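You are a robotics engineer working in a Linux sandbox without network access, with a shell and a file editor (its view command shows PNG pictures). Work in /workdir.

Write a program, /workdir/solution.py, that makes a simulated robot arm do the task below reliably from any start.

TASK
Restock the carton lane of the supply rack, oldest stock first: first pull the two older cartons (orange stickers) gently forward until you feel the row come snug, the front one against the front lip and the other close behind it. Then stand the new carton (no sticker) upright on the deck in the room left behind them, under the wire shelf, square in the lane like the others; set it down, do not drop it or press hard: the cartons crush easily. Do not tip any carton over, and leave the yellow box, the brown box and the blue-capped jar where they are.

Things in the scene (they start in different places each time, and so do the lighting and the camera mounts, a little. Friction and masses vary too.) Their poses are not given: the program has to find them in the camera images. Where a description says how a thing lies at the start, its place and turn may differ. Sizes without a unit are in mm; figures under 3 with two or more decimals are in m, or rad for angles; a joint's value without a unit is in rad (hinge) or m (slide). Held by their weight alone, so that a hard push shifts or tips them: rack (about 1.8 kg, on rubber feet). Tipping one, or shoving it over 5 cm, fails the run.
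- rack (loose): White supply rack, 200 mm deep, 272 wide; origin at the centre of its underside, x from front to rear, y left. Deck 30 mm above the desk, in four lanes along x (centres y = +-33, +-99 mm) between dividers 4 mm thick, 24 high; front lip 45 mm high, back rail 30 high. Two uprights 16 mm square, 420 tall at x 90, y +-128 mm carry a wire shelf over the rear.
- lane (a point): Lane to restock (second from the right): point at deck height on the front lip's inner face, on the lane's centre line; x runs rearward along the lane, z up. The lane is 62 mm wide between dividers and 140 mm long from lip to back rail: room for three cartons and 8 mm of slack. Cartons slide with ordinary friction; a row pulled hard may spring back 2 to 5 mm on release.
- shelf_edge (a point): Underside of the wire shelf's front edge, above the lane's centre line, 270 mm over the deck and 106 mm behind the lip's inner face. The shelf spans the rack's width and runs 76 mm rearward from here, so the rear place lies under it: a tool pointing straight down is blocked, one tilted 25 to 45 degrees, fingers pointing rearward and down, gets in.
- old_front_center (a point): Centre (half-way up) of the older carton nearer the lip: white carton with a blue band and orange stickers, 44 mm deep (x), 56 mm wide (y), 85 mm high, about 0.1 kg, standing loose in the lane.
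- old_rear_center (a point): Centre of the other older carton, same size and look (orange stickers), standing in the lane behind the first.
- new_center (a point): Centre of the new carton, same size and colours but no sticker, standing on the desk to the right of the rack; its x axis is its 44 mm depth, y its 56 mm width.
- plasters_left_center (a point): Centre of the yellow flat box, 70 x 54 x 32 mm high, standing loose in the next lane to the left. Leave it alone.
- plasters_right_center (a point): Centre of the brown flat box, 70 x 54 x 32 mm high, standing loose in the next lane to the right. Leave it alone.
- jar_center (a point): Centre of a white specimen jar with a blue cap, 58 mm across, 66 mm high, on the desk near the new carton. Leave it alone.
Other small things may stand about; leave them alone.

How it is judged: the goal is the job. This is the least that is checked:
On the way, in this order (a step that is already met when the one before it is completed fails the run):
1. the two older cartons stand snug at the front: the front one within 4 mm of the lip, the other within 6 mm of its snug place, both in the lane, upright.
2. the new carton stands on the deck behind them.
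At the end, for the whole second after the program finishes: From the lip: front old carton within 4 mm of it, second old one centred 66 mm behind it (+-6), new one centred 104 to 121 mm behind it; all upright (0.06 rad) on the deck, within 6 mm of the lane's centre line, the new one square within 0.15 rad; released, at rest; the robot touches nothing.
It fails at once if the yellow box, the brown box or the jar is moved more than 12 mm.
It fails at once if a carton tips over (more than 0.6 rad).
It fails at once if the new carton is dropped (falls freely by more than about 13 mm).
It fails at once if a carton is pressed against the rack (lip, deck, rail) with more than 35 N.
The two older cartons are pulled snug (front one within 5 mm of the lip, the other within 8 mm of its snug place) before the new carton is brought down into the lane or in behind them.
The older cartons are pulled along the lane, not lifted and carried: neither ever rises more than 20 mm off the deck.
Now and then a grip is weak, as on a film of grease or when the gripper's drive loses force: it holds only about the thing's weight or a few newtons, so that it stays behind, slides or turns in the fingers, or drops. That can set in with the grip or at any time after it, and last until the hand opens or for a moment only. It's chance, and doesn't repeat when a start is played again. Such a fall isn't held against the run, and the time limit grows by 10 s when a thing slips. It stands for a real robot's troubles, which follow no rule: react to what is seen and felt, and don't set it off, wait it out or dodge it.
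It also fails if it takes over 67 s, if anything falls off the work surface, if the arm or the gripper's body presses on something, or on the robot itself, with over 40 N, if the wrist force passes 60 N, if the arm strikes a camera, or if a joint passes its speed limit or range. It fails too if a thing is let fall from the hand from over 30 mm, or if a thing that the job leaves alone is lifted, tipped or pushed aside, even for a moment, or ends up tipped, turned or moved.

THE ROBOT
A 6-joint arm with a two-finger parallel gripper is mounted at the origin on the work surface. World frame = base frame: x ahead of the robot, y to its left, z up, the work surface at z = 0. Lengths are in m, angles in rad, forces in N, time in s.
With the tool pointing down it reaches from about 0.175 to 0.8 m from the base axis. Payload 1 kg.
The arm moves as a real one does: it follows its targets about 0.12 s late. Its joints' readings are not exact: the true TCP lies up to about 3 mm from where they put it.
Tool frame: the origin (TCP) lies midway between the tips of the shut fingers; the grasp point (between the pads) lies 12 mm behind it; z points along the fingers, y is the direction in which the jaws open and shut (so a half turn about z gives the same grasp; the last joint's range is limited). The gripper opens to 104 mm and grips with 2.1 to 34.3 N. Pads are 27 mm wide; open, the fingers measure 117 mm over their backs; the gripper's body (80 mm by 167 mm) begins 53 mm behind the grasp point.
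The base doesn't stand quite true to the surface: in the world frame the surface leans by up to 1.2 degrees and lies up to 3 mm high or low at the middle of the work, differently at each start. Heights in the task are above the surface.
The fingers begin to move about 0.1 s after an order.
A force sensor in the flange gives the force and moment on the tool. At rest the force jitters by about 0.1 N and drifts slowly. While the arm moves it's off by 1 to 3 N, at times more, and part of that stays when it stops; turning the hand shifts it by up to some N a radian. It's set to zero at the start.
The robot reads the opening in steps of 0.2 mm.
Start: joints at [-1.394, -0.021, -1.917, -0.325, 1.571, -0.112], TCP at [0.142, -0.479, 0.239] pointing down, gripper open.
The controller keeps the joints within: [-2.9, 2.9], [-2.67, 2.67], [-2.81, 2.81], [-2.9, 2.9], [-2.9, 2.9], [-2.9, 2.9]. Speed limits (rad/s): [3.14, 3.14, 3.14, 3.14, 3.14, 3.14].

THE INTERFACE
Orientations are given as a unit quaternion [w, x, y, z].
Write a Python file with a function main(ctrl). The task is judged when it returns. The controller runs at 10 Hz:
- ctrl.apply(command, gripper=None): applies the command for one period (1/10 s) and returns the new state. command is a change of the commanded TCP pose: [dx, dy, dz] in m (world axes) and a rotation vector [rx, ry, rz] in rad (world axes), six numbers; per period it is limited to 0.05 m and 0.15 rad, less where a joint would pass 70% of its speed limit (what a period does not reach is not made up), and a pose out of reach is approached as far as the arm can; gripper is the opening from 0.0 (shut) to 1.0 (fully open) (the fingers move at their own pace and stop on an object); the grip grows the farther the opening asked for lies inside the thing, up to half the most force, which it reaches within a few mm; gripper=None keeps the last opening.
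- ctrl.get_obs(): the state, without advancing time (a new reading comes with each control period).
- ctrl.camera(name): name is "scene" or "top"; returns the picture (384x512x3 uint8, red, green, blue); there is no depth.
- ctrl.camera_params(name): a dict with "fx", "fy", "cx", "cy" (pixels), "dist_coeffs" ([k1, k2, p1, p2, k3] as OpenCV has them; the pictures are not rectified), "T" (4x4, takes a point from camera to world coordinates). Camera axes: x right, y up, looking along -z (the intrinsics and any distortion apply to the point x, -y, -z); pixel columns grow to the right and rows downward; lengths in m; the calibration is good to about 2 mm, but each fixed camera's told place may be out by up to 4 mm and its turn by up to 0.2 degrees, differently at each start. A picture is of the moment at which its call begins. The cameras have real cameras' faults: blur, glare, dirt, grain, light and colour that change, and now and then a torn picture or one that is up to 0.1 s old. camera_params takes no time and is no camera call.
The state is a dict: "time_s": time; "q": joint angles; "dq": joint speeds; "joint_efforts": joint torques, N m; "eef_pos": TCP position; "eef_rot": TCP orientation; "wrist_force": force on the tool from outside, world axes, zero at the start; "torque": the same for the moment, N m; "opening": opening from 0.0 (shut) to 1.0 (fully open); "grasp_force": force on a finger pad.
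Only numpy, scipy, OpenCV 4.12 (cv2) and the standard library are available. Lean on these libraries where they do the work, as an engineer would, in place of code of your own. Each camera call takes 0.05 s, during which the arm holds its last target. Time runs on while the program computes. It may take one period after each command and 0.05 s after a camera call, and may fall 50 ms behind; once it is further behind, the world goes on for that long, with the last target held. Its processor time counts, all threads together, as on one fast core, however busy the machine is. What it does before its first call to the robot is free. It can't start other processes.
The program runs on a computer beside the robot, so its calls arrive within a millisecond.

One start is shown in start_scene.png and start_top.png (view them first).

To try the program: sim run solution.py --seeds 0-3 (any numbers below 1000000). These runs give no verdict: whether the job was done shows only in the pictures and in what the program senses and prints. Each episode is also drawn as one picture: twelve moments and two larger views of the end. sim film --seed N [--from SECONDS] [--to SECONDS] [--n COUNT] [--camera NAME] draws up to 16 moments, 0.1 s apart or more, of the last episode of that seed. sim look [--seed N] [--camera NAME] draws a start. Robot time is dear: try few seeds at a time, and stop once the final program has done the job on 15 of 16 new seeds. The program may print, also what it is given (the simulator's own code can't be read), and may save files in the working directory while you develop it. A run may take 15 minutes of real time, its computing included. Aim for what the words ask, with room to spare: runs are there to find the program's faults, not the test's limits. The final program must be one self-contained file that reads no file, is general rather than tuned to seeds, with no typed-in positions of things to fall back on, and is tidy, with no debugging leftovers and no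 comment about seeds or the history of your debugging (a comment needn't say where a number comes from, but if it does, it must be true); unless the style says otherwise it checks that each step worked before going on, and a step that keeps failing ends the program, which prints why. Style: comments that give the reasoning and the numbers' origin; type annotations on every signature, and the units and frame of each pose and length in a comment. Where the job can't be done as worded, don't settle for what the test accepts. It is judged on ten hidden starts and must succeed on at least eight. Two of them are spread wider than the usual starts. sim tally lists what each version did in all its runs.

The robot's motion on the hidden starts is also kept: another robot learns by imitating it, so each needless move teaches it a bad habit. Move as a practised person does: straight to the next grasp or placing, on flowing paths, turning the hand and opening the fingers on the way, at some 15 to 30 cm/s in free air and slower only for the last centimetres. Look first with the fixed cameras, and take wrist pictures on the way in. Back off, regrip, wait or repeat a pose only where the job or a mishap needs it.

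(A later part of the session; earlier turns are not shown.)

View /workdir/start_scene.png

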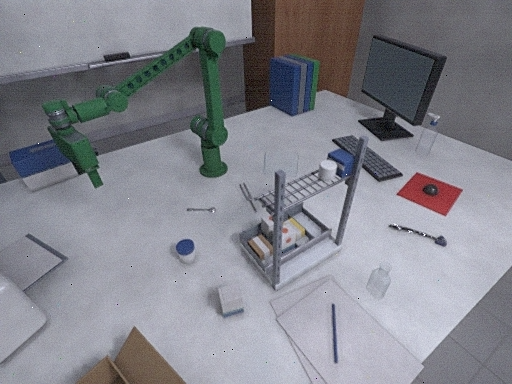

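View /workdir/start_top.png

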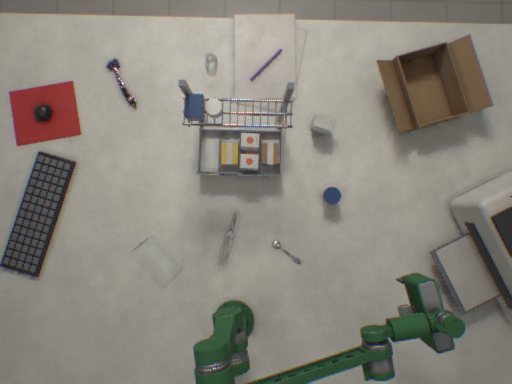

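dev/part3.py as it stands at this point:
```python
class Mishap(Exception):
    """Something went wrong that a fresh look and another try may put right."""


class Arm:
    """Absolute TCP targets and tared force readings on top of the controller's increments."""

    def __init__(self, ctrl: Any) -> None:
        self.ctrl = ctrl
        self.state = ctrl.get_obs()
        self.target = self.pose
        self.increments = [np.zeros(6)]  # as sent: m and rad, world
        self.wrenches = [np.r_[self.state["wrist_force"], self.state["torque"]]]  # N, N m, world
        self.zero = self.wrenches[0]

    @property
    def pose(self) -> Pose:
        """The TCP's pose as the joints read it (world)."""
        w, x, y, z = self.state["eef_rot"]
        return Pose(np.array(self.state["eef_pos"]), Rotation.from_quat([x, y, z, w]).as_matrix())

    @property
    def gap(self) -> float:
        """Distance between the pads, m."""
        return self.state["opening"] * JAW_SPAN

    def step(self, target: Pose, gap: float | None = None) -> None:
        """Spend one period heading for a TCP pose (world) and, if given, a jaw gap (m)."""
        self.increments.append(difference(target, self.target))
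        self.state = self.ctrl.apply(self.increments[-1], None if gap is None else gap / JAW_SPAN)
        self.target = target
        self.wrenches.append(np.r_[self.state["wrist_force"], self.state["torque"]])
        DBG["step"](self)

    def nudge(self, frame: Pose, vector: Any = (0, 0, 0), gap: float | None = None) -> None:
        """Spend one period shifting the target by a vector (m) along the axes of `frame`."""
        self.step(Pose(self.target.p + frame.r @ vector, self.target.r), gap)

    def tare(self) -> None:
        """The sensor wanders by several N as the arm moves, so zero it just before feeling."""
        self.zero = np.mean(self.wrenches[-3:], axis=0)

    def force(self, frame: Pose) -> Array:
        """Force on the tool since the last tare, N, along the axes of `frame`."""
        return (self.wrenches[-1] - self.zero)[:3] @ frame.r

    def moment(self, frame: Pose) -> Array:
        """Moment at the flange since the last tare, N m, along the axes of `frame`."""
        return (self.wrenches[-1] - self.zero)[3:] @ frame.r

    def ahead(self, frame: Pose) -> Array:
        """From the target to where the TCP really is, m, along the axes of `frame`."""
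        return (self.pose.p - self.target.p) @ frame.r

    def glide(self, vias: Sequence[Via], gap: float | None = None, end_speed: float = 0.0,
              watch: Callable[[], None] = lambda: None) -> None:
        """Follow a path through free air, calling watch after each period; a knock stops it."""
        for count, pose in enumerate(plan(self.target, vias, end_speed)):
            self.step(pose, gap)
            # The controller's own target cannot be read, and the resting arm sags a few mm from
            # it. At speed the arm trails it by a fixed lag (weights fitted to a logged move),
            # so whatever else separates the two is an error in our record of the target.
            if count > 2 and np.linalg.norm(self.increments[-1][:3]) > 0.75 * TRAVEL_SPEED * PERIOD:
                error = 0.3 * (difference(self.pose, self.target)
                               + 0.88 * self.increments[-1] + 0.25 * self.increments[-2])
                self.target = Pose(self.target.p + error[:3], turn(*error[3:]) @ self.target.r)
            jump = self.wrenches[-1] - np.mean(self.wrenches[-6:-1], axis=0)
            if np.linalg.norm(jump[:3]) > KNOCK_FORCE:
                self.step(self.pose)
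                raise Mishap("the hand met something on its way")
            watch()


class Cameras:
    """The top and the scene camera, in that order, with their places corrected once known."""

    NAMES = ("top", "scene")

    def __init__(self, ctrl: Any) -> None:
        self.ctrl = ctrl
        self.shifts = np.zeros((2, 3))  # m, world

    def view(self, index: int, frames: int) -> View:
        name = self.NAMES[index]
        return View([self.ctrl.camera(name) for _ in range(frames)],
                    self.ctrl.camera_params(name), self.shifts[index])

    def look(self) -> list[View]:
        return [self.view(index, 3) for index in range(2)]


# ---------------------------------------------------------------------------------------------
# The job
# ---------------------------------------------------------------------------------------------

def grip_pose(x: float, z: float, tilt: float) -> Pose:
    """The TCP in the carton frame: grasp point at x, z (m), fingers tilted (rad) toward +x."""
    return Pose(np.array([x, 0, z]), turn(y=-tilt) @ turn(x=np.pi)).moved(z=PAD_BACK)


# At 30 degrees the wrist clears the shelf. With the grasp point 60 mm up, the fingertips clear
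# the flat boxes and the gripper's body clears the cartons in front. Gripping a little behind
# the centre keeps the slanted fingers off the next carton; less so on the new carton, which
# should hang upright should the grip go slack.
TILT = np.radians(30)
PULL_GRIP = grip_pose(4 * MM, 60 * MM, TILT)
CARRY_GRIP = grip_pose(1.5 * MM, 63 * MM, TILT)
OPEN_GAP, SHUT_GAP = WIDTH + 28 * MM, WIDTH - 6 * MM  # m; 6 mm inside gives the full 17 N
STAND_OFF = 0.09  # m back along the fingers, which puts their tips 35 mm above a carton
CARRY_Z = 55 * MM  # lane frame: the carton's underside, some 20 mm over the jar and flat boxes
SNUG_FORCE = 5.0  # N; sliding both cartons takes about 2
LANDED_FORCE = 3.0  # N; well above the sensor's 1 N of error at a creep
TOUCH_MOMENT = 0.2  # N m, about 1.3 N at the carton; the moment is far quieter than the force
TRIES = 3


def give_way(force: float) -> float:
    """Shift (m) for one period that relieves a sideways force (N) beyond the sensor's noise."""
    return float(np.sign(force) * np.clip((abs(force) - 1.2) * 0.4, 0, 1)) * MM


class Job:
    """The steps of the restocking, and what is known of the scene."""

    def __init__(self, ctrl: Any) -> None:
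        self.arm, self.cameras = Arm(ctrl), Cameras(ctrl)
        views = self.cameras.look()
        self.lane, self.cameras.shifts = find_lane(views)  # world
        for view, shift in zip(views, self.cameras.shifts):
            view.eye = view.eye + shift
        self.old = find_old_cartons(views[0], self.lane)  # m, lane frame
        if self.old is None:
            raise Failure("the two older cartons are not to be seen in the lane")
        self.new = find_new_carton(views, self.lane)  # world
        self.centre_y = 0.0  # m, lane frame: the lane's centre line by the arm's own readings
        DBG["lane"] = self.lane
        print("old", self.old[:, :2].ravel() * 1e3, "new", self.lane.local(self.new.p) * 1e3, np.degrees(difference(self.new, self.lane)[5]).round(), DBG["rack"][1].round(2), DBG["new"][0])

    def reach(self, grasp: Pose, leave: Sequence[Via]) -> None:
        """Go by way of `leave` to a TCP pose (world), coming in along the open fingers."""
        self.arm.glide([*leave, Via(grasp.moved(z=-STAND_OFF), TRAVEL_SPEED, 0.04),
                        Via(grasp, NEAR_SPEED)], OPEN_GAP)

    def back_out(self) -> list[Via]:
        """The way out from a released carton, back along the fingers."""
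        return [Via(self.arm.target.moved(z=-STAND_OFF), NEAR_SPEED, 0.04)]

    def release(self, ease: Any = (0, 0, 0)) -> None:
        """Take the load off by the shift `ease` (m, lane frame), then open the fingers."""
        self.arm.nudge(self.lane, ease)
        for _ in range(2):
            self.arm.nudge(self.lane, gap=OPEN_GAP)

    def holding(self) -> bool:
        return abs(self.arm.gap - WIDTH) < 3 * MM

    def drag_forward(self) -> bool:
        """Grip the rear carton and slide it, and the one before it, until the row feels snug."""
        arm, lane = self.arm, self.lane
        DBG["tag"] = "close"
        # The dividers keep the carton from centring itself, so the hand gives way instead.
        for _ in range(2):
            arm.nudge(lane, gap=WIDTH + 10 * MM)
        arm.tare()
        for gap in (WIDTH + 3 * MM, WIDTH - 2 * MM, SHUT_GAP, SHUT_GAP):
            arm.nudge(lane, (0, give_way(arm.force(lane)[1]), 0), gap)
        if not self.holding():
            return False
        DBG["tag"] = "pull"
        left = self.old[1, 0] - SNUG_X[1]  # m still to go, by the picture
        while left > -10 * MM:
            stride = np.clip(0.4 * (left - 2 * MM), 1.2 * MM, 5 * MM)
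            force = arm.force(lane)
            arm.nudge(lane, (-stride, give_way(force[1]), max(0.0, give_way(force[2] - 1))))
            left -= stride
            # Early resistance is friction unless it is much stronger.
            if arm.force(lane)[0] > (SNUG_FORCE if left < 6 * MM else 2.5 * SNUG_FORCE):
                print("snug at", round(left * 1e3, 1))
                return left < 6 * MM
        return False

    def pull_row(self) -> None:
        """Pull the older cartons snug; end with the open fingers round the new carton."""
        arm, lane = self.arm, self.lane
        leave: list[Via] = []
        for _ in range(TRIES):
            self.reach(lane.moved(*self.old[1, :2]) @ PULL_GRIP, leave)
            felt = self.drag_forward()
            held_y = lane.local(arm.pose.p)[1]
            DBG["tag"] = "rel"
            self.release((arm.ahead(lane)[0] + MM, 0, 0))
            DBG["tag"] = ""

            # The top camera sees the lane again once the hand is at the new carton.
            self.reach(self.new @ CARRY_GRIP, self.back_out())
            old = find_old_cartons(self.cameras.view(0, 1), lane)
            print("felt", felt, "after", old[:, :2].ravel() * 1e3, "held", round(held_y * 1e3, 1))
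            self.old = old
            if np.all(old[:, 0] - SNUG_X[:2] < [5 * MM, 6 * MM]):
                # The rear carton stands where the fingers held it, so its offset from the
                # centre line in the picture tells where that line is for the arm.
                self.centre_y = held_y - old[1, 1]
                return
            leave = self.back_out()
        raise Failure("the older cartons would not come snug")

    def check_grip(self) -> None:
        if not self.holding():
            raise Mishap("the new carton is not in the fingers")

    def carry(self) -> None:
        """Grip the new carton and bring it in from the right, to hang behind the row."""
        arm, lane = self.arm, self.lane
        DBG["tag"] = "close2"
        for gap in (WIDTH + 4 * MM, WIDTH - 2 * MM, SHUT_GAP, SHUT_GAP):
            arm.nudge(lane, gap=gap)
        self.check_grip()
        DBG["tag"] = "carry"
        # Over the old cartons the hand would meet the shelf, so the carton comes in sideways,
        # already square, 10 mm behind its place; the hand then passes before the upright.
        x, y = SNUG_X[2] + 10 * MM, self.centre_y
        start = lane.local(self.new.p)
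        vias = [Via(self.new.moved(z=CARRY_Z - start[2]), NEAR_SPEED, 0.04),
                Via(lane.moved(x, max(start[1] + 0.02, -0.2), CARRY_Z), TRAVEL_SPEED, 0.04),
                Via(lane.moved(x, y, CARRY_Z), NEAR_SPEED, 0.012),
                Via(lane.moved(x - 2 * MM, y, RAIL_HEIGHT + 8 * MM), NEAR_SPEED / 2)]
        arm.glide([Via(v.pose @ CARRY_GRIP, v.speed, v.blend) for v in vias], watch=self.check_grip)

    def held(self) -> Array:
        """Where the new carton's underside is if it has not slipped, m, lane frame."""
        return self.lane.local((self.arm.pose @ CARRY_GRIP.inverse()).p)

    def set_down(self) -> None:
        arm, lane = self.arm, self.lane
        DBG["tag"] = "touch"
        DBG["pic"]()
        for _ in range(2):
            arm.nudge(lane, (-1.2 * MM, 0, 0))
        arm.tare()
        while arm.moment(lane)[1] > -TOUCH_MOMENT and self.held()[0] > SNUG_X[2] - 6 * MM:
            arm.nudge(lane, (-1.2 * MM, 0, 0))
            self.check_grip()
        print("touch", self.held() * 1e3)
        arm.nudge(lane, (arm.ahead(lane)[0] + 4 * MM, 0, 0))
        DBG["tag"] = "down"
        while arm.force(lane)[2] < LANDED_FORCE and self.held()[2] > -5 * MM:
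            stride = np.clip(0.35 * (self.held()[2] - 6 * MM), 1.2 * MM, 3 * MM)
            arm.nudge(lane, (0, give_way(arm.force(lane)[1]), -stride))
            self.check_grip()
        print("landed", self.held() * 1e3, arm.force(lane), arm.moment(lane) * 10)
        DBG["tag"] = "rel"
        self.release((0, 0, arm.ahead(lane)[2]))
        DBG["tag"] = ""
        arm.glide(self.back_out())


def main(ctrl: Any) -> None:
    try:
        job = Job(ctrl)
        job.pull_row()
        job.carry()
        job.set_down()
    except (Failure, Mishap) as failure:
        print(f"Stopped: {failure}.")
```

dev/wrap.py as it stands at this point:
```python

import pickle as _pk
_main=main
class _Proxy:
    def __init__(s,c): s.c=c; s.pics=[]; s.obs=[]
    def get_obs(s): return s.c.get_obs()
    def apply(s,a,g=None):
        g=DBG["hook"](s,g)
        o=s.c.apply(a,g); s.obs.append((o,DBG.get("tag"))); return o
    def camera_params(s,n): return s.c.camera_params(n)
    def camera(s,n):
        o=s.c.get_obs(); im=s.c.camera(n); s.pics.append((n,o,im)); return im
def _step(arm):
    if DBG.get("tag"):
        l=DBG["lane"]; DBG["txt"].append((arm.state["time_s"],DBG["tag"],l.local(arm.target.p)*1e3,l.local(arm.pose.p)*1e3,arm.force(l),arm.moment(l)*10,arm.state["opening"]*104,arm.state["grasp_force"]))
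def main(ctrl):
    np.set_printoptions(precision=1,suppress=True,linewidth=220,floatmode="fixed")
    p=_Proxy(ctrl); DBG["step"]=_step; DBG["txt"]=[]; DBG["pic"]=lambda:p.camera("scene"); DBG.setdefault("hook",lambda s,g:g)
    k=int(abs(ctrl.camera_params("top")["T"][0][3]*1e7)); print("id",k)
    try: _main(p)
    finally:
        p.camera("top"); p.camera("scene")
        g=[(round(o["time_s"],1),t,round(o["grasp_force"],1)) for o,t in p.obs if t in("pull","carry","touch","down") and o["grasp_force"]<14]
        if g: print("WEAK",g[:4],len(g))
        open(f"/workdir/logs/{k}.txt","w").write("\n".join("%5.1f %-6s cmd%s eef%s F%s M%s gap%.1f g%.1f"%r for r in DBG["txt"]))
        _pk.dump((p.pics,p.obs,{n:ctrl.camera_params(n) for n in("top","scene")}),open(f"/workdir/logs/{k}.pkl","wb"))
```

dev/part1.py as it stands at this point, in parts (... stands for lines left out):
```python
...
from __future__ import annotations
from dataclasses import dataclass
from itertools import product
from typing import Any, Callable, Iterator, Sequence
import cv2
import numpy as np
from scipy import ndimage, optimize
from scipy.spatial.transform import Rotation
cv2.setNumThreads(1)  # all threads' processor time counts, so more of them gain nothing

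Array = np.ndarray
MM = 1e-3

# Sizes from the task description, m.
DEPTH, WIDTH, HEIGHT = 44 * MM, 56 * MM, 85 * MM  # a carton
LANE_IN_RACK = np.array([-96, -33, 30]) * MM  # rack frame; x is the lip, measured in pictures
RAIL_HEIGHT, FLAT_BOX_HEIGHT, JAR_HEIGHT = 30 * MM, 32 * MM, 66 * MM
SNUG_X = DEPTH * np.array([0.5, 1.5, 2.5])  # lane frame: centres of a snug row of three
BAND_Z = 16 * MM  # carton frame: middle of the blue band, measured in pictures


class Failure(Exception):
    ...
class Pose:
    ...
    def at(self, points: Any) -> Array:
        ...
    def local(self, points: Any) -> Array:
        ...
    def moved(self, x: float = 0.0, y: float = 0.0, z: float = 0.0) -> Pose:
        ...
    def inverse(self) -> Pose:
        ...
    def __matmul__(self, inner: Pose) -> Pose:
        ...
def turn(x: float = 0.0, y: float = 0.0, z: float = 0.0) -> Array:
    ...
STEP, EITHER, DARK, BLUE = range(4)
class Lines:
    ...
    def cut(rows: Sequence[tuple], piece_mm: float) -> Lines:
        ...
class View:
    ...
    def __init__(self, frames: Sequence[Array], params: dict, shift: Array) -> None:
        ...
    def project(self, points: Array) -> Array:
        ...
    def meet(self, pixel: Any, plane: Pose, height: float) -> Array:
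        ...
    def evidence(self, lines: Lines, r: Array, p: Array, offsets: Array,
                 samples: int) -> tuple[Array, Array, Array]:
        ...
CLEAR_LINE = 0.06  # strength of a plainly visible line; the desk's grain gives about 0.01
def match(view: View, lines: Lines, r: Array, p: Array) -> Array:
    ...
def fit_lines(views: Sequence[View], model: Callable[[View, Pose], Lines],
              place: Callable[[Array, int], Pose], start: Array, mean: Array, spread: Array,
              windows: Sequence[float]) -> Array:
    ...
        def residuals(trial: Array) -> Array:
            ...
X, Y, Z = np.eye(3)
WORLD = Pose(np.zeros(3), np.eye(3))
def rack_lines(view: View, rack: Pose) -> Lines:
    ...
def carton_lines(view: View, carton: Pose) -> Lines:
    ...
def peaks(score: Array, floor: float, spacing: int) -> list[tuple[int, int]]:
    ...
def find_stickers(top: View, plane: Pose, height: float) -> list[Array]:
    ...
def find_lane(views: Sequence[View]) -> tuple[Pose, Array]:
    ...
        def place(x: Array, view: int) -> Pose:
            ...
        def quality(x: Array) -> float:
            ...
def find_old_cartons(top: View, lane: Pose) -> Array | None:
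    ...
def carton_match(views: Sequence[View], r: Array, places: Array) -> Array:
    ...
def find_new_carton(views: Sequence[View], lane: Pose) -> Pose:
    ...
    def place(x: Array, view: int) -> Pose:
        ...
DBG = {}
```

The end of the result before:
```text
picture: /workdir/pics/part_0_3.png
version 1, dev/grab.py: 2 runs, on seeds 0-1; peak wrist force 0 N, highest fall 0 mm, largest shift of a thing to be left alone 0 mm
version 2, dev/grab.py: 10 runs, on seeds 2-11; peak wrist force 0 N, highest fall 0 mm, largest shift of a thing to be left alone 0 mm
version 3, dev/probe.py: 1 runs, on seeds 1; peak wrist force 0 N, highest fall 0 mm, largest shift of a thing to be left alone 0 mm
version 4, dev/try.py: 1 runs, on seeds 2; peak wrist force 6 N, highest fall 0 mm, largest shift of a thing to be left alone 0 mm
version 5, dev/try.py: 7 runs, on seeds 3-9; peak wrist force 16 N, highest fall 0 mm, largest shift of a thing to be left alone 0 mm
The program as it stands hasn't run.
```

```bash
cd /workdir; python3 - <<'E'
s=open('dev/part3.py').read()
s=s.replace('''TILT = np.radians(30)
PULL_GRIP = grip_pose(4 * MM, 60 * MM, TILT)
CARRY_GRIP = grip_pose(1.5 * MM, 63 * MM, TILT)''','''PULL_GRIP = grip_pose(3 * MM, 69 * MM, np.radians(25))
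CARRY_GRIP = grip_pose(1 * MM, 72 * MM, np.radians(28))''')
s=s.replace('''        left = self.old[1, 0] - SNUG_X[1]  # m still to go, by the picture
        while left > -10 * MM:
            stride = np.clip(0.4 * (left - 2 * MM), 1.2 * MM, 5 * MM)
            force = arm.force(lane)
            arm.nudge(lane, (-stride, give_way(force[1]), max(0.0, give_way(force[2] - 1))))
            left -= stride
''','''        left = self.old[1, 0] - SNUG_X[1]  # m still to go, by the picture
        end = lane.local(arm.pose.p)[0] - left
        while left > -8 * MM:
            stride = np.clip(0.25 * (left - 5 * MM), 1.2 * MM, 5 * MM)
            force = arm.force(lane)
            arm.nudge(lane, (-stride, give_way(force[1]), max(0.0, give_way(force[2] - 1))))
            left = lane.local(arm.pose.p)[0] - end
''')
s=s.replace('''        self.arm.nudge(self.lane, ease)
        for _ in range(2):
            self.arm.nudge(self.lane, gap=OPEN_GAP)''','''        self.arm.nudge(self.lane, ease)
        for _ in range(2):
            self.arm.nudge(self.lane, gap=OPEN_GAP)''')
s=s.replace("arm.ahead(lane)[0] + MM, 0, 0","arm.ahead(lane)[0], 0, 0").replace("arm.ahead(lane)[0] + 4 * MM","arm.ahead(lane)[0] + 3 * MM")
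s=s.replace("Via(lane.moved(x, y, CARRY_Z), NEAR_SPEED, 0.012)","Via(lane.moved(x, y, CARRY_Z - 8 * MM), NEAR_SPEED, 0.012)")
s=s.replace('DBG["new"][0])','max(DBG["new"][0]))')
s=s.replace('''leave)
            felt''','''leave)
            DBG["tag"] = "arrive"; arm.zero = np.mean(arm.wrenches[-6:-3], axis=0); DBG["step"](arm)
            felt''')
open('dev/part3.py','w').write(s)
E
cat dev/part1.py dev/part2.py dev/part3.py dev/wrap.py > dev/try.py; sim run dev/try.py --seeds 3,7,9 | grep -v drawn;  for k in 3850626 3737307 4150936; do echo == $k; grep -v -E "carry|down|close2" logs/$k.txt; done
```

```text
seed 3: ran (18.24 s, 0.44 s of it while the program computed)
  peaks (forces smoothed over 0.04 s; joint_speed as a share of its limit): {'wrist_N': 9.04, 'joint_speed': 0.2}
  printed:
    id 3850626
    old [ 32.9  -0.5 111.7  -1.4] new [ 145.5 -279.4  -28.6] -18.0 0.79 0.9
    snug at 1.6
    felt True after [23.5 -0.3 68.2 -3.3] held -1.8
    touch [111.6   1.3  38.7]
    landed [116.7   1.0   1.1] [-0.9 -0.2  4.5] [ 0.2 -0.6  0.1]
seed 7: ran (18.6 s, 0.4 s of it while the program computed)
  peaks (forces smoothed over 0.04 s; joint_speed as a share of its limit): {'wrist_N': 6.57, 'joint_speed': 0.23}
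  printed:
    id 3737307
    old [ 36.8   0.5 113.5   0.1] new [-111.2 -310.5  -29.0] -31.0 0.88 0.84
    snug at 1.9
    felt True after [23.7  0.6 67.8 -3.0] held -1.4
    touch [110.8   2.6  38.1]
    landed [115.6   2.1   5.5] [-1.0  0.2  3.1] [-0.4 -0.9 -0.0]
seed 9: ran (16.61 s, 0.31 s of it while the program computed)
  peaks (forces smoothed over 0.04 s; joint_speed as a share of its limit): {'wrist_N': 5.78, 'joint_speed': 0.18}
  printed:
    id 4150936
    old [43.0  0.6 94.8  0.0] new [ 148.8 -185.0  -30.2] 1.0 0.84 0.89
    snug at 1.9
    felt True after [23.8  1.0 67.6  2.5] held 1.1
    touch [109.3  -1.1  37.7]
    landed [113.2  -1.5  -0.2] [-1.3  0.7  4.3] [ 0.5  0.0 -0.0]
3 run
== 3850626
  4.6 arrive cmd[119.8  -1.4  58.1] eef[117.5  -0.5  63.2] F[-1.0  1.7  0.6] M[-0.1  0.1 -0.0] gap83.9 g0.0
  4.7 close  cmd[119.8  -1.4  58.1] eef[119.5  -0.7  59.5] F[-0.5  0.9  0.4] M[-0.0  0.1  0.1] gap83.9 g0.0
  4.8 close  cmd[119.8  -1.4  58.1] eef[120.4  -0.9  58.5] F[-0.8  1.3  0.6] M[ 0.0 -0.1  0.0] gap70.3 g0.0
  4.9 close  cmd[119.8  -1.4  58.1] eef[120.7  -1.1  58.3] F[-0.1 -0.3  0.1] M[-0.0 -0.1  0.1] gap66.4 g0.0
  5.0 close  cmd[119.8  -1.4  58.1] eef[120.8  -1.3  58.1] F[ 0.1 -0.3  0.1] M[0.1 0.2 0.1] gap60.0 g0.0
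  5.1 close  cmd[119.8  -1.4  58.1] eef[121.0  -0.8  58.1] F[ 0.5 -0.4  0.5] M[ 0.2 -0.1  0.1] gap55.9 g17.1
  5.2 close  cmd[119.8  -1.4  58.1] eef[121.0  -0.9  58.2] F[ 0.4 -0.0  0.6] M[0.8 0.2 0.4] gap55.9 g17.1
  5.3 pull   cmd[114.8  -1.4  58.1] eef[120.8  -1.2  58.2] F[ 1.2 -0.2  0.4] M[ 0.4 -1.4  0.3] gap55.9 g17.1
  5.4 pull   cmd[109.8  -1.4  58.1] eef[117.5  -1.9  58.1] F[ 2.1 -0.7  1.6] M[ 0.1 -2.2  0.2] gap55.9 g17.1
  5.5 pull   cmd[104.8  -1.4  58.1] eef[112.5  -2.0  58.1] F[ 2.6 -0.6  0.1] M[ 0.4 -2.5  0.1] gap55.9 g17.1
  5.6 pull   cmd[99.8 -1.4 58.1] eef[107.2  -2.0  58.1] F[ 2.3 -1.0  1.1] M[ 0.6 -2.6  0.4] gap55.9 g17.1
  5.7 pull   cmd[94.8 -1.4 58.1] eef[102.0  -2.0  58.1] F[2.1 0.0 1.9] M[ 0.4 -2.7  0.2] gap55.9 g17.1
  5.8 pull   cmd[89.8 -1.4 58.1] eef[96.9 -2.0 58.1] F[ 1.5 -1.0  1.2] M[ 0.7 -2.8  0.2] gap55.9 g17.1
  5.9 pull   cmd[85.6 -1.4 58.1] eef[91.9 -2.0 58.1] F[2.3 0.1 1.0] M[ 0.7 -3.0  0.2] gap55.9 g17.1
  6.0 pull   cmd[82.7 -1.4 58.1] eef[87.8 -2.0 58.0] F[ 1.6 -0.5  1.8] M[ 0.7 -2.9  0.4] gap55.9 g17.1
  6.1 pull   cmd[80.8 -1.4 58.1] eef[84.7 -2.1 58.0] F[ 2.4 -0.5  1.2] M[ 1.1 -3.6  0.3] gap55.9 g17.1
  6.2 pull   cmd[79.6 -1.4 58.1] eef[82.6 -2.1 58.0] F[ 2.0 -0.2  2.0] M[ 1.1 -3.8  0.3] gap55.9 g17.1
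  6.3 pull   cmd[78.4 -1.4 58.1] eef[81.2 -2.1 58.0] F[ 2.6 -0.3  1.4] M[ 1.2 -3.7  0.2] gap55.9 g17.1
  6.4 pull   cmd[77.2 -1.4 58.1] eef[79.9 -2.1 58.0] F[ 2.8 -0.3  1.5] M[ 1.3 -4.0  0.1] gap55.9 g17.1
  6.5 pull   cmd[76.0 -1.4 58.1] eef[78.7 -2.1 58.0] F[ 2.5 -0.1  1.8] M[ 1.3 -4.2  0.2] gap55.9 g17.1
  6.6 pull   cmd[74.8 -1.4 58.1] eef[77.5 -2.1 58.0] F[2.8 0.4 2.2] M[ 1.5 -4.1  0.5] gap55.9 g17.1
  6.7 pull   cmd[73.6 -1.4 58.1] eef[76.9 -1.8 58.4] F[ 8.9  1.0 -1.2] M[  2.9 -12.7   1.4] gap55.9 g17.1
  6.8 rel    cmd[76.9 -1.4 58.1] eef[76.8 -1.8 58.7] F[ 9.5  0.7 -2.2] M[  2.8 -14.4   1.4] gap55.9 g17.1
  6.9 rel    cmd[76.9 -1.4 58.1] eef[77.0 -1.9 58.3] F[ 5.4  0.4 -1.5] M[ 2.0 -7.9  0.9] gap55.9 g17.1
  7.0 rel    cmd[76.9 -1.4 58.1] eef[76.6 -3.4 57.5] F[ 0.5 -1.3  0.2] M[ 0.1  0.2 -0.0] gap73.7 g0.0
 13.2 touch  cmd[123.4   1.5  99.4] eef[126.1   0.7 100.6] F[ 0.2 -1.1 -0.9] M[-0.0  1.1 -0.0] gap56.2 g17.0
 13.3 touch  cmd[122.2   1.5  99.4] eef[124.9   0.0  99.6] F[ 0.3 -1.1 -0.2] M[-0.5  1.0 -0.1] gap56.2 g17.0
 13.4 touch  cmd[121.0   1.5  99.4] eef[123.4  -0.0  98.3] F[ 0.7  0.1 -0.4] M[-0.0  0.1 -0.0] gap56.2 g17.0
 13.5 touch  cmd[119.8   1.5  99.4] eef[122.1   0.2  98.3] F[ 0.2  0.2 -0.9] M[ 0.2 -0.1  0.1] gap56.2 g17.0
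 13.6 touch  cmd[118.6   1.5  99.4] eef[120.9   0.4  98.7] F[ 1.3  0.3 -0.4] M[ 0.1 -0.1 -0.1] gap56.2 g17.0
 13.7 touch  cmd[117.4   1.5  99.4] eef[119.7   0.7  99.1] F[ 0.5 -0.1 -0.3] M[ 0.0 -0.0  0.2] gap56.2 g17.0
 13.8 touch  cmd[116.2   1.5  99.4] eef[118.6   0.7  99.4] F[ 1.3  0.0 -0.7] M[ 0.3 -1.2 -0.1] gap56.2 g17.0
 13.9 touch  cmd[115.0   1.5  99.4] eef[117.9   1.0 100.1] F[ 3.1  0.5 -0.8] M[ 0.3 -5.0 -0.4] gap56.2 g17.0
 14.0 touch  cmd[120.9   1.5  99.4] eef[117.8   0.8 100.5] F[ 2.2  0.9 -0.7] M[ 0.8 -3.9 -0.1] gap56.2 g17.0
 15.9 rel    cmd[120.9   1.5  62.5] eef[123.2   0.8  62.5] F[-1.4 -0.3  5.7] M[ 0.1 -1.0  0.1] gap56.2 g17.0
 16.0 rel    cmd[120.9   1.5  62.5] eef[123.0   0.8  62.5] F[ 1.0 -0.4  3.7] M[ 0.1 -4.2  0.1] gap56.2 g17.0
 16.1 rel    cmd[120.9   1.5  62.5] eef[122.1   0.0  61.1] F[-0.2 -0.6  0.7] M[-0.4 -0.7 -0.1] gap73.9 g0.0
== 3737307
  4.5 arrive cmd[121.6   0.1  58.1] eef[119.0   1.8  63.2] F[-0.2  0.9 -0.8] M[ 0.1  0.1 -0.1] gap83.9 g0.0
  4.6 close  cmd[121.6   0.1  58.1] eef[121.3   1.3  59.7] F[-0.5  1.0 -0.2] M[ 0.2  0.2 -0.1] gap83.9 g0.0
  4.7 close  cmd[121.6   0.1  58.1] eef[122.4   0.5  59.0] F[-0.1  1.0  0.3] M[0.3 0.1 0.0] gap70.3 g0.0
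  4.8 close  cmd[121.6   0.1  58.1] eef[122.8  -0.3  58.8] F[-0.3  0.1  0.9] M[ 0.0 -0.2 -0.1] gap66.4 g0.0
  4.9 close  cmd[121.6   0.1  58.1] eef[123.0  -0.7  58.8] F[-0.1  0.4  0.7] M[0.9 0.0 0.4] gap60.0 g0.3
  5.0 close  cmd[121.6   0.1  58.1] eef[123.1  -1.0  58.7] F[-0.2  0.2  1.0] M[0.2 0.3 0.1] gap55.9 g17.1
  5.1 close  cmd[121.6   0.1  58.1] eef[123.2  -1.1  58.7] F[-0.2  0.6  0.9] M[0.4 0.1 0.2] gap55.9 g17.1
  5.2 pull   cmd[116.6   0.1  58.1] eef[123.0  -1.2  58.7] F[1.0 0.1 0.9] M[ 0.5 -1.5  0.3] gap55.9 g17.1
  5.3 pull   cmd[111.6   0.1  58.1] eef[119.7  -1.3  58.8] F[ 1.0 -0.5  0.6] M[ 1.1 -2.0  0.6] gap55.9 g17.1
  5.4 pull   cmd[106.6   0.1  58.1] eef[114.8  -1.3  58.8] F[2.2 0.7 0.4] M[ 2.2 -2.6  1.1] gap55.9 g17.1
  5.5 pull   cmd[101.6   0.1  58.1] eef[109.5  -1.4  58.8] F[1.5 1.4 0.8] M[ 2.7 -2.4  1.3] gap55.9 g17.1
  5.6 pull   cmd[96.6  0.2 58.1] eef[104.3  -1.4  58.8] F[ 1.7  1.1 -0.1] M[ 2.4 -2.5  1.2] gap55.9 g17.1
  5.7 pull   cmd[91.6  0.2 58.1] eef[99.1 -1.4 58.8] F[2.6 0.6 0.1] M[ 2.6 -2.6  1.2] gap55.9 g17.1
  5.8 pull   cmd[87.0  0.2 58.1] eef[94.1 -1.4 58.8] F[1.2 0.9 1.1] M[ 2.8 -2.5  1.0] gap55.9 g17.1
  5.9 pull   cmd[83.6  0.2 58.1] eef[89.6 -1.5 58.8] F[1.9 0.8 1.3] M[ 2.8 -3.0  0.9] gap55.9 g17.1
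  6.0 pull   cmd[81.4  0.2 58.1] eef[86.1 -1.5 58.8] F[2.2 0.5 1.0] M[ 2.7 -3.5  0.8] gap55.9 g17.1
  6.1 pull   cmd[80.0  0.2 58.1] eef[83.7 -1.5 58.8] F[1.7 0.2 1.6] M[ 2.7 -3.3  0.8] gap55.9 g17.1
  6.2 pull   cmd[78.8  0.2 58.1] eef[82.0 -1.5 58.8] F[2.1 1.1 1.3] M[ 2.6 -3.5  0.7] gap55.9 g17.1
  6.3 pull   cmd[77.6  0.2 58.1] eef[80.7 -1.5 58.8] F[1.5 0.5 1.8] M[ 2.3 -3.5  0.7] gap55.9 g17.1
  6.4 pull   cmd[76.4  0.2 58.1] eef[79.5 -1.5 58.8] F[2.1 0.7 1.7] M[ 2.5 -3.7  0.7] gap55.9 g17.1
  6.5 pull   cmd[75.2  0.2 58.1] eef[78.3 -1.5 58.8] F[2.2 0.5 2.3] M[ 2.4 -3.7  0.5] gap55.9 g17.1
  6.6 pull   cmd[74.0  0.2 58.2] eef[77.5 -1.4 59.0] F[ 7.8  0.9 -0.4] M[  2.9 -11.6   1.4] gap55.9 g17.1
  6.7 rel    cmd[77.5  0.2 58.2] eef[77.1 -1.4 58.9] F[ 6.2  0.9 -0.1] M[ 2.3 -8.9  1.1] gap55.9 g17.1
  6.8 rel    cmd[77.5  0.2 58.2] eef[77.3 -1.5 58.8] F[-0.1  0.1  2.7] M[1.5 0.0 0.5] gap55.9 g17.1
  6.9 rel    cmd[77.5  0.2 58.2] eef[77.3 -2.7 57.7] F[ 0.7 -0.2  0.2] M[-0.4 -0.2 -0.1] gap73.7 g0.0
 14.0 touch  cmd[123.4   1.6  99.4] eef[126.0   2.2 100.7] F[ 0.3 -0.5 -1.5] M[-0.1  1.2 -0.1] gap55.9 g17.1
 14.1 touch  cmd[122.2   1.6  99.4] eef[124.8   2.1  99.6] F[ 0.7 -0.5 -1.2] M[-0.1  0.8 -0.1] gap55.9 g17.2
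 14.2 touch  cmd[121.0   1.6  99.4] eef[123.2   2.1  98.1] F[-0.6 -0.6  0.5] M[-0.1 -0.0 -0.2] gap55.9 g17.1
 14.3 touch  cmd[119.8   1.6  99.4] eef[121.9   2.1  98.2] F[-0.5 -0.5  0.3] M[-0.1 -0.0 -0.0] gap55.9 g17.2
 14.4 touch  cmd[118.6   1.6  99.4] eef[120.8   2.2  98.6] F[ 0.2 -0.2  0.3] M[-0.2 -0.0 -0.1] gap55.9 g17.1
 14.5 touch  cmd[117.4   1.6  99.4] eef[119.6   2.2  99.0] F[-0.1 -0.6 -0.2] M[-0.3 -0.0  0.1] gap55.9 g17.2
 14.6 touch  cmd[116.2   1.6  99.4] eef[118.4   2.2  99.2] F[-0.3  0.0 -0.4] M[-0.3  0.2  0.1] gap55.9 g17.1
 14.7 touch  cmd[115.0   1.6  99.4] eef[117.3   2.4  99.6] F[ 1.8  0.2 -1.1] M[ 0.5 -3.7  0.0] gap55.9 g17.2
 14.8 touch  cmd[120.3   1.6  99.4] eef[117.2   2.5  99.9] F[ 2.3  0.1 -1.3] M[ 0.6 -4.9  0.3] gap55.9 g17.2
 16.3 rel    cmd[120.3   1.6  66.9] eef[122.2   2.1  66.9] F[-1.6  0.3  3.9] M[-0.2 -1.7  0.0] gap55.9 g17.2
 16.4 rel    cmd[120.3   1.6  66.9] eef[122.1   2.1  66.9] F[0.3 0.0 3.5] M[-0.1 -4.8  0.3] gap55.9 g17.2
 16.5 rel    cmd[120.3   1.6  66.9] eef[121.4   2.4  65.9] F[-0.3  0.1  1.6] M[-0.4 -1.0 -0.0] gap73.7 g0.0
== 4150936
  4.0 arrive cmd[102.9   0.0  58.1] eef[100.1   0.9  63.0] F[ 1.4  0.9 -1.2] M[ 0.0  0.1 -0.0] gap83.9 g0.0
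  4.1 close  cmd[102.9   0.0  58.1] eef[102.3   0.7  59.5] F[ 1.4  0.9 -1.7] M[-0.1 -0.2 -0.1] gap83.9 g0.0
  4.2 close  cmd[102.9   0.0  58.1] eef[103.2   0.5  58.6] F[ 0.8  1.0 -1.1] M[ 0.0 -0.2 -0.1] gap70.3 g0.0
  4.3 close  cmd[102.9   0.0  58.1] eef[103.6   0.3  58.4] F[-0.3 -0.1  0.8] M[ 0.1 -0.1  0.0] gap66.4 g0.0
  4.4 close  cmd[102.9   0.0  58.1] eef[103.7   0.2  58.3] F[-0.5  0.2  0.7] M[-0.3 -0.1 -0.1] gap60.0 g0.2
  4.5 close  cmd[102.9   0.0  58.1] eef[103.8   0.2  58.3] F[-0.8  0.2  1.0] M[0.5 0.3 0.4] gap56.2 g17.1
  4.6 close  cmd[102.9   0.0  58.1] eef[103.8   0.2  58.3] F[-1.1  0.2  1.6] M[0.4 0.6 0.1] gap56.2 g17.1
  4.7 pull   cmd[97.9  0.0 58.1] eef[103.7   0.2  58.4] F[ 0.8 -0.5  1.1] M[-0.3 -1.2 -0.1] gap56.2 g17.1
  4.8 pull   cmd[92.9  0.0 58.1] eef[100.4   0.5  58.4] F[ 1.1 -0.3  1.2] M[-0.2 -1.6 -0.1] gap56.2 g17.1
  4.9 pull   cmd[87.9  0.0 58.1] eef[95.5  0.7 58.4] F[2.2 0.3 2.1] M[-0.2 -1.9 -0.0] gap56.2 g17.1
  5.0 pull   cmd[84.0  0.0 58.1] eef[90.5  0.7 58.4] F[ 1.1 -0.8  1.1] M[-0.2 -2.2  0.0] gap56.2 g17.1
  5.1 pull   cmd[81.4  0.0 58.1] eef[86.4  0.8 58.4] F[ 1.5 -0.4  2.0] M[-0.2 -2.3 -0.0] gap56.2 g17.1
  5.2 pull   cmd[79.8  0.0 58.1] eef[83.5  0.9 58.4] F[ 1.3 -0.5  1.7] M[-0.2 -2.4 -0.0] gap56.2 g17.1
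  5.3 pull   cmd[78.6  0.0 58.1] eef[81.6  1.1 58.4] F[ 1.5 -0.8  0.9] M[-0.5 -2.6 -0.1] gap56.2 g17.1
  5.4 pull   cmd[77.4  0.0 58.1] eef[80.2  1.2 58.4] F[ 2.1 -0.9  1.8] M[-0.4 -2.8  0.1] gap56.2 g17.1
  5.5 pull   cmd[76.2  0.0 58.1] eef[79.0  1.1 58.4] F[ 1.3 -0.6  1.8] M[-0.4 -2.8  0.2] gap56.2 g17.1
  5.6 pull   cmd[75.0  0.0 58.1] eef[77.7  1.0 58.4] F[ 1.4 -0.3  1.8] M[-0.4 -2.9  0.2] gap56.2 g17.1
  5.7 pull   cmd[73.8  0.0 58.1] eef[76.9  1.1 58.6] F[ 5.6 -1.1  0.1] M[-0.7 -8.4  1.3] gap56.2 g17.0
  5.8 rel    cmd[76.9  0.0 58.1] eef[76.8  1.1 59.0] F[ 6.5 -0.5 -0.0] M[-0.4 -9.9  1.5] gap56.2 g17.0
  5.9 rel    cmd[76.9  0.0 58.1] eef[77.0  0.9 58.7] F[ 4.0  0.1 -0.3] M[ 0.7 -5.9  1.0] gap56.2 g17.0
  6.0 rel    cmd[76.9  0.0 58.1] eef[75.7 -1.8 57.4] F[0.7 0.7 0.5] M[ 0.6 -0.2  0.1] gap73.9 g0.0
 11.5 touch  cmd[123.4  -1.4  99.4] eef[125.0  -1.2 100.0] F[ 0.1 -1.0 -0.4] M[-0.0  1.4  0.2] gap55.9 g17.1
 11.6 touch  cmd[122.2  -1.4  99.4] eef[123.8  -2.1  99.3] F[-0.5 -1.2 -0.4] M[-0.1  1.3  0.2] gap55.9 g17.1
 11.7 touch  cmd[121.0  -1.4  99.4] eef[122.3  -2.6  98.1] F[-0.1  0.9 -0.7] M[ 0.5 -0.0  0.1] gap55.9 g17.1
 11.8 touch  cmd[119.8  -1.4  99.4] eef[121.1  -2.4  97.9] F[ 0.1  0.8 -0.5] M[-0.1  0.0 -0.1] gap55.9 g17.1
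 11.9 touch  cmd[118.6  -1.4  99.4] eef[120.1  -2.0  98.2] F[ 0.0  0.2 -0.1] M[ 0.0 -0.0  0.1] gap55.9 g17.1
 12.0 touch  cmd[117.4  -1.4  99.4] eef[119.0  -1.8  98.5] F[ 0.5 -0.2 -0.2] M[ 0.0 -0.1 -0.1] gap55.9 g17.1
 12.1 touch  cmd[116.2  -1.4  99.4] eef[117.9  -1.7  98.7] F[ 0.1  0.7 -0.7] M[-0.2 -0.2  0.1] gap55.9 g17.1
 12.2 touch  cmd[115.0  -1.4  99.4] eef[116.7  -1.6  98.9] F[ 0.4 -0.1 -0.5] M[-0.0 -0.7 -0.3] gap55.9 g17.1
 12.3 touch  cmd[113.8  -1.4  99.4] eef[115.8  -1.1  99.1] F[ 2.1  0.6 -0.6] M[ 0.3 -2.9 -0.0] gap55.9 g17.1
 12.4 touch  cmd[118.8  -1.4  99.4] eef[115.7  -0.2  99.3] F[ 1.4  0.3 -0.8] M[-1.1 -2.7 -0.2] gap55.9 g17.1
 14.3 rel    cmd[118.8  -1.4  61.3] eef[119.8  -1.5  61.2] F[-1.8  1.1  6.3] M[ 0.7 -0.1  0.0] gap55.9 g17.1
 14.4 rel    cmd[118.8  -1.4  61.3] eef[119.7  -1.5  61.3] F[-0.2  0.4  5.7] M[-0.4 -2.7 -0.2] gap55.9 g17.1
 14.5 rel    cmd[118.8  -1.4  61.3] eef[118.9  -1.1  59.7] F[0.4 0.3 1.1] M[-0.0 -1.2 -0.1] gap73.7 g0.0
```

```bash
cd /workdir; sed -i 's/np.array(\[-96, -33, 30\])/np.array([-94, -33, 30])/' dev/part1.py; cat > dev/v3.py <<'E'
import sys,pickle; sys.path.insert(0,'dev')
from part1 import *
rows=[]
for k in sys.argv[1:]:
    pics,obs,P=pickle.load(open(f"logs/{k}.pkl","rb"))
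    vs=[View([p[2] for p in pics[:6] if p[0]==n],P[n],np.zeros(3)) for n in("top","scene")]
    lane,sh=find_lane(vs); row=[]
    for n,o,im in pics[-3:]:
        v=vs[n=="scene"]; x0,y0=v.project(lane.at([.09,0,.06])).astype(int)-45
        c=im[y0:y0+90,x0:x0+90,::-1]; row.append(cv2.resize((c*150./np.median(c)).clip(0,255).astype(np.uint8),None,fx=5,fy=5,interpolation=cv2.INTER_CUBIC))
    rows.append(np.hstack(row))
cv2.imwrite("dev/z.png",np.vstack(rows))
E
python3 dev/v3.py 3850626 3737307 4150936 4054233
```

View /workdir/dev/z.png

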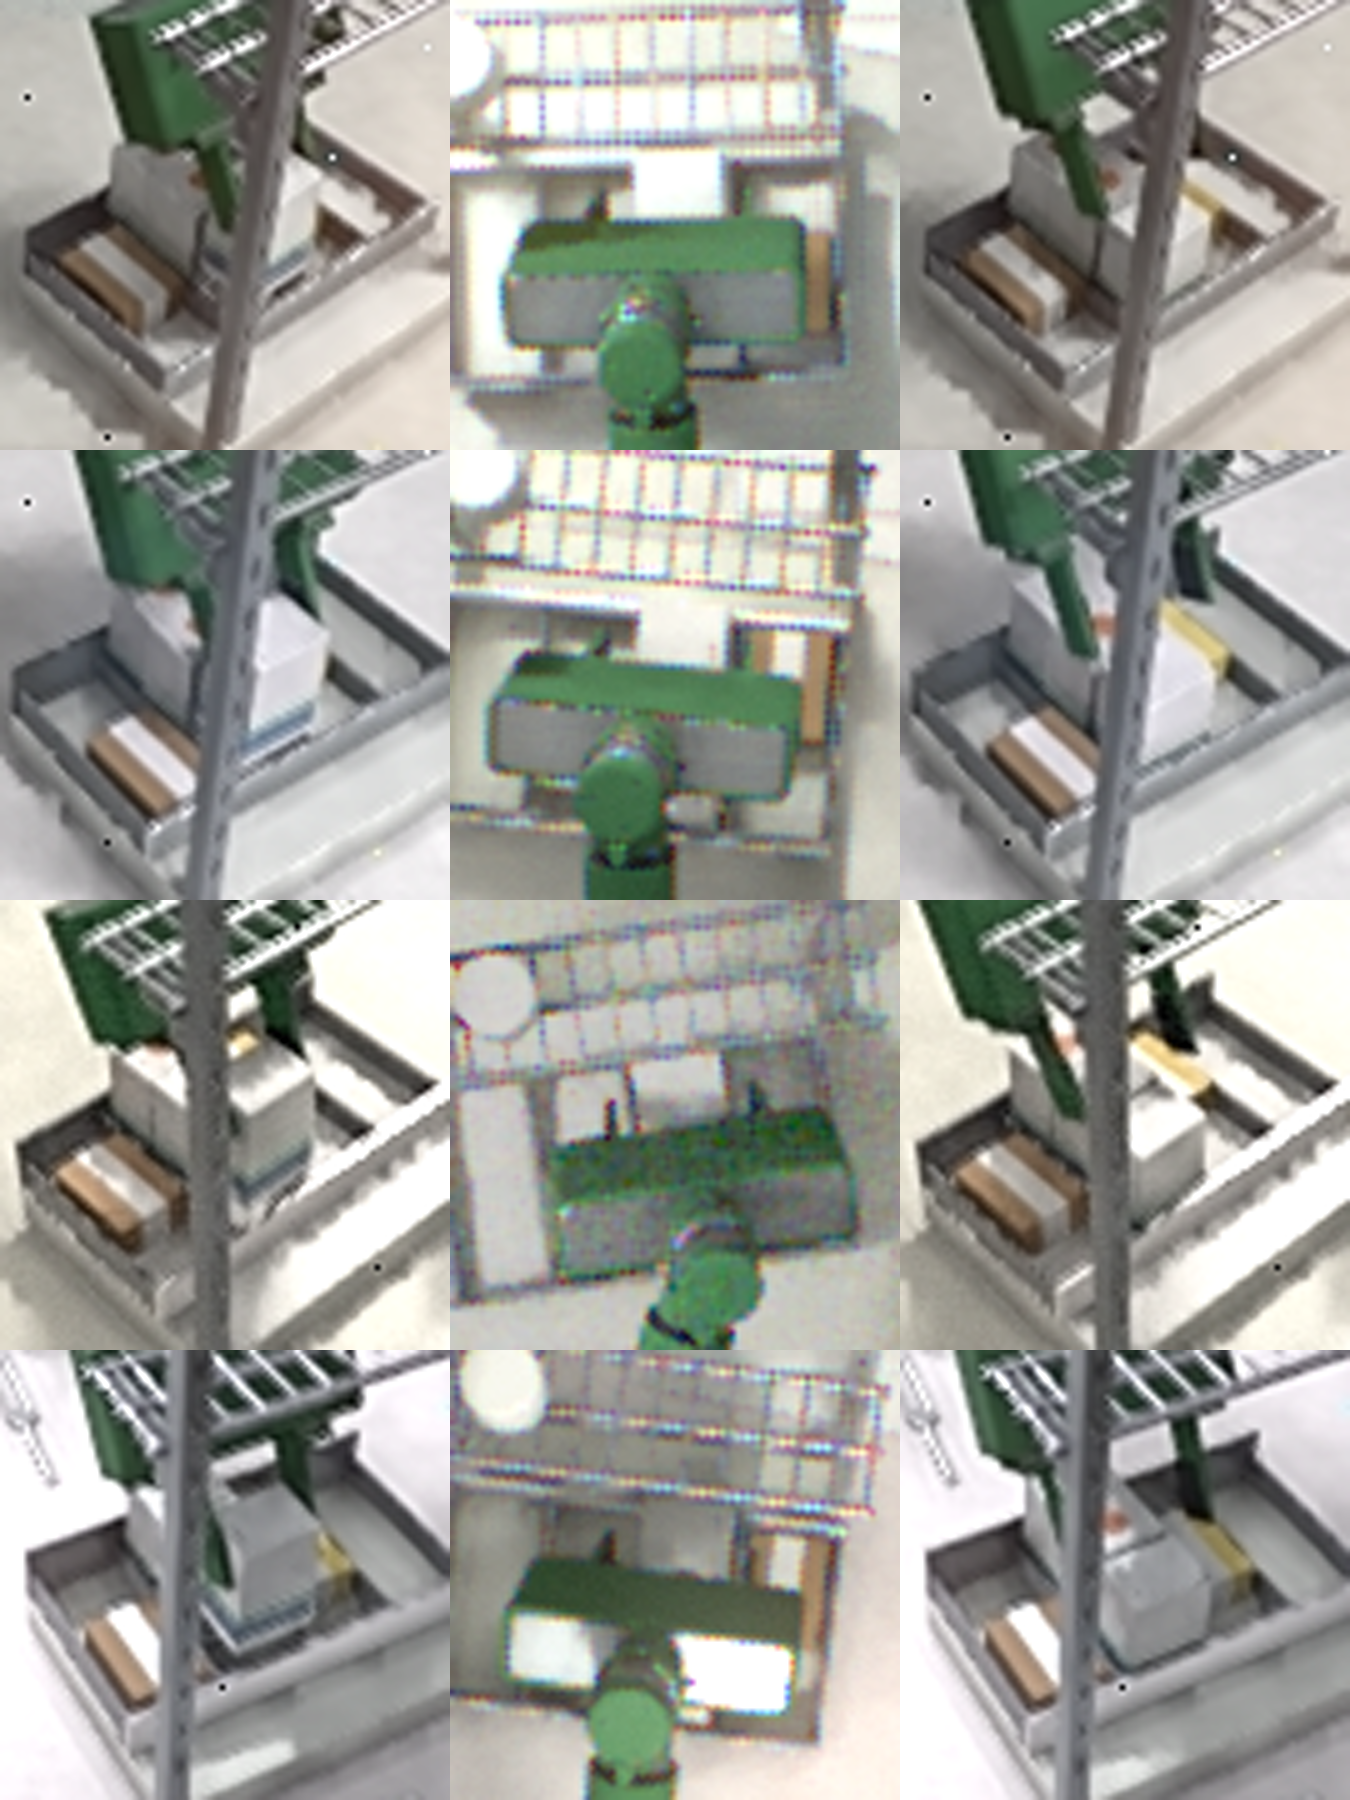

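```bash
cd /workdir; sed -i 's/\[5 \* MM, 6 \* MM\]/[3 * MM, 4.5 * MM]/' dev/part3.py; cat dev/part1.py dev/part2.py dev/part3.py dev/wrap.py > dev/try.py; sim run dev/try.py --seeds 20-25 | grep -v -E "drawn|printed"
```

```text
seed 20: ran (19.7 s, 0.4 s of it while the program computed)
  peaks (forces smoothed over 0.04 s; joint_speed as a share of its limit): {'wrist_N': 7.14, 'joint_speed': 0.25}
    id 4041326
    old [ 37.3  -1.9 109.6  -0.5] new [-130.0 -340.7  -29.0] -49.0 0.86 0.83
    snug at -0.2
    felt True after [21.8 -0.9 65.7 -2.6] held 0.7
    touch [110.1   5.4  38.4]
    landed [115.7   5.4   1.6] [-2.5 -0.3  5.9] [-0.1  0.5 -0.1]
seed 21: ran (11.57 s, 0.42 s of it while the program computed)
  peaks (forces smoothed over 0.04 s; joint_speed as a share of its limit): {'wrist_N': 11.0, 'joint_speed': 0.41}
    id 4435083
    old [ 39.7   0.7 115.4   0.3] new [137.7 -88.9 -29.3] 54.0 0.87 0.77
    snug at 0.0
    felt True after [22.1  0.7 65.8  1.9] held -0.4
    Stopped: the new carton is not in the fingers.
seed 22: ran (18.17 s, 0.37 s of it while the program computed)
  peaks (forces smoothed over 0.04 s; joint_speed as a share of its limit): {'wrist_N': 6.04, 'joint_speed': 0.21}
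    id 4043971
    old [37.1  0.9 93.9 -0.5] new [ 104.8 -283.9  -29.1] -30.0 0.83 0.84
    snug at 0.2
    felt True after [22.0  1.1 67.1 -0.1] held 0.4
    touch [110.1   1.8  38.2]
    landed [114.9   1.2   0.3] [-1.0 -0.3  3.7] [-0.4 -0.3 -0.2]
seed 23: ran (18.51 s, 0.41 s of it while the program computed)
  peaks (forces smoothed over 0.04 s; joint_speed as a share of its limit): {'wrist_N': 8.82, 'joint_speed': 0.25}
    id 4013516
    old [ 39.9   0.4 109.1  -0.1] new [ -17.7 -267.7  -29.5] 1.0 0.74 0.9
    snug at -0.5
    felt True after [21.6  1.2 66.0 -0.5] held 1.2
    touch [106.8   2.5  38.5]
    landed [111.4   2.6   1.3] [-1.6 -0.5  5.2] [-0.1  0.2 -0.2]
seed 24: ran (20.12 s, 0.42 s of it while the program computed)
  peaks (forces smoothed over 0.04 s; joint_speed as a share of its limit): {'wrist_N': 7.77, 'joint_speed': 0.23}
    id 3940792
    old [ 37.2   1.2 108.7   2.0] new [ 130.3 -496.9  -28.8] -54.0 0.69 0.87
    snug at -1.8
    felt True after [21.0  1.9 65.0  4.4] held -0.4
    touch [107.3  -3.2  38.8]
    landed [112.0  -2.9   3.3] [0.3 0.7 3.3] [ 1.6 -4.0 -0.1]
seed 25: ran (17.3 s, 0.4 s of it while the program computed)
  peaks (forces smoothed over 0.04 s; joint_speed as a share of its limit): {'wrist_N': 7.37, 'joint_speed': 0.21}
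    id 4167062
    old [28.4 -1.6 94.6 -1.2] new [ 189.6 -225.9  -30.0] -10.0 0.65 0.88
    snug at -0.8
    felt True after [20.8 -1.6 64.9 -3.4] held -1.0
    touch [109.5   2.2  37.8]
    landed [114.1   2.7   0.5] [-2.2  0.6  7.3] [ 0.6 -0.0  0.3]
6 run
```

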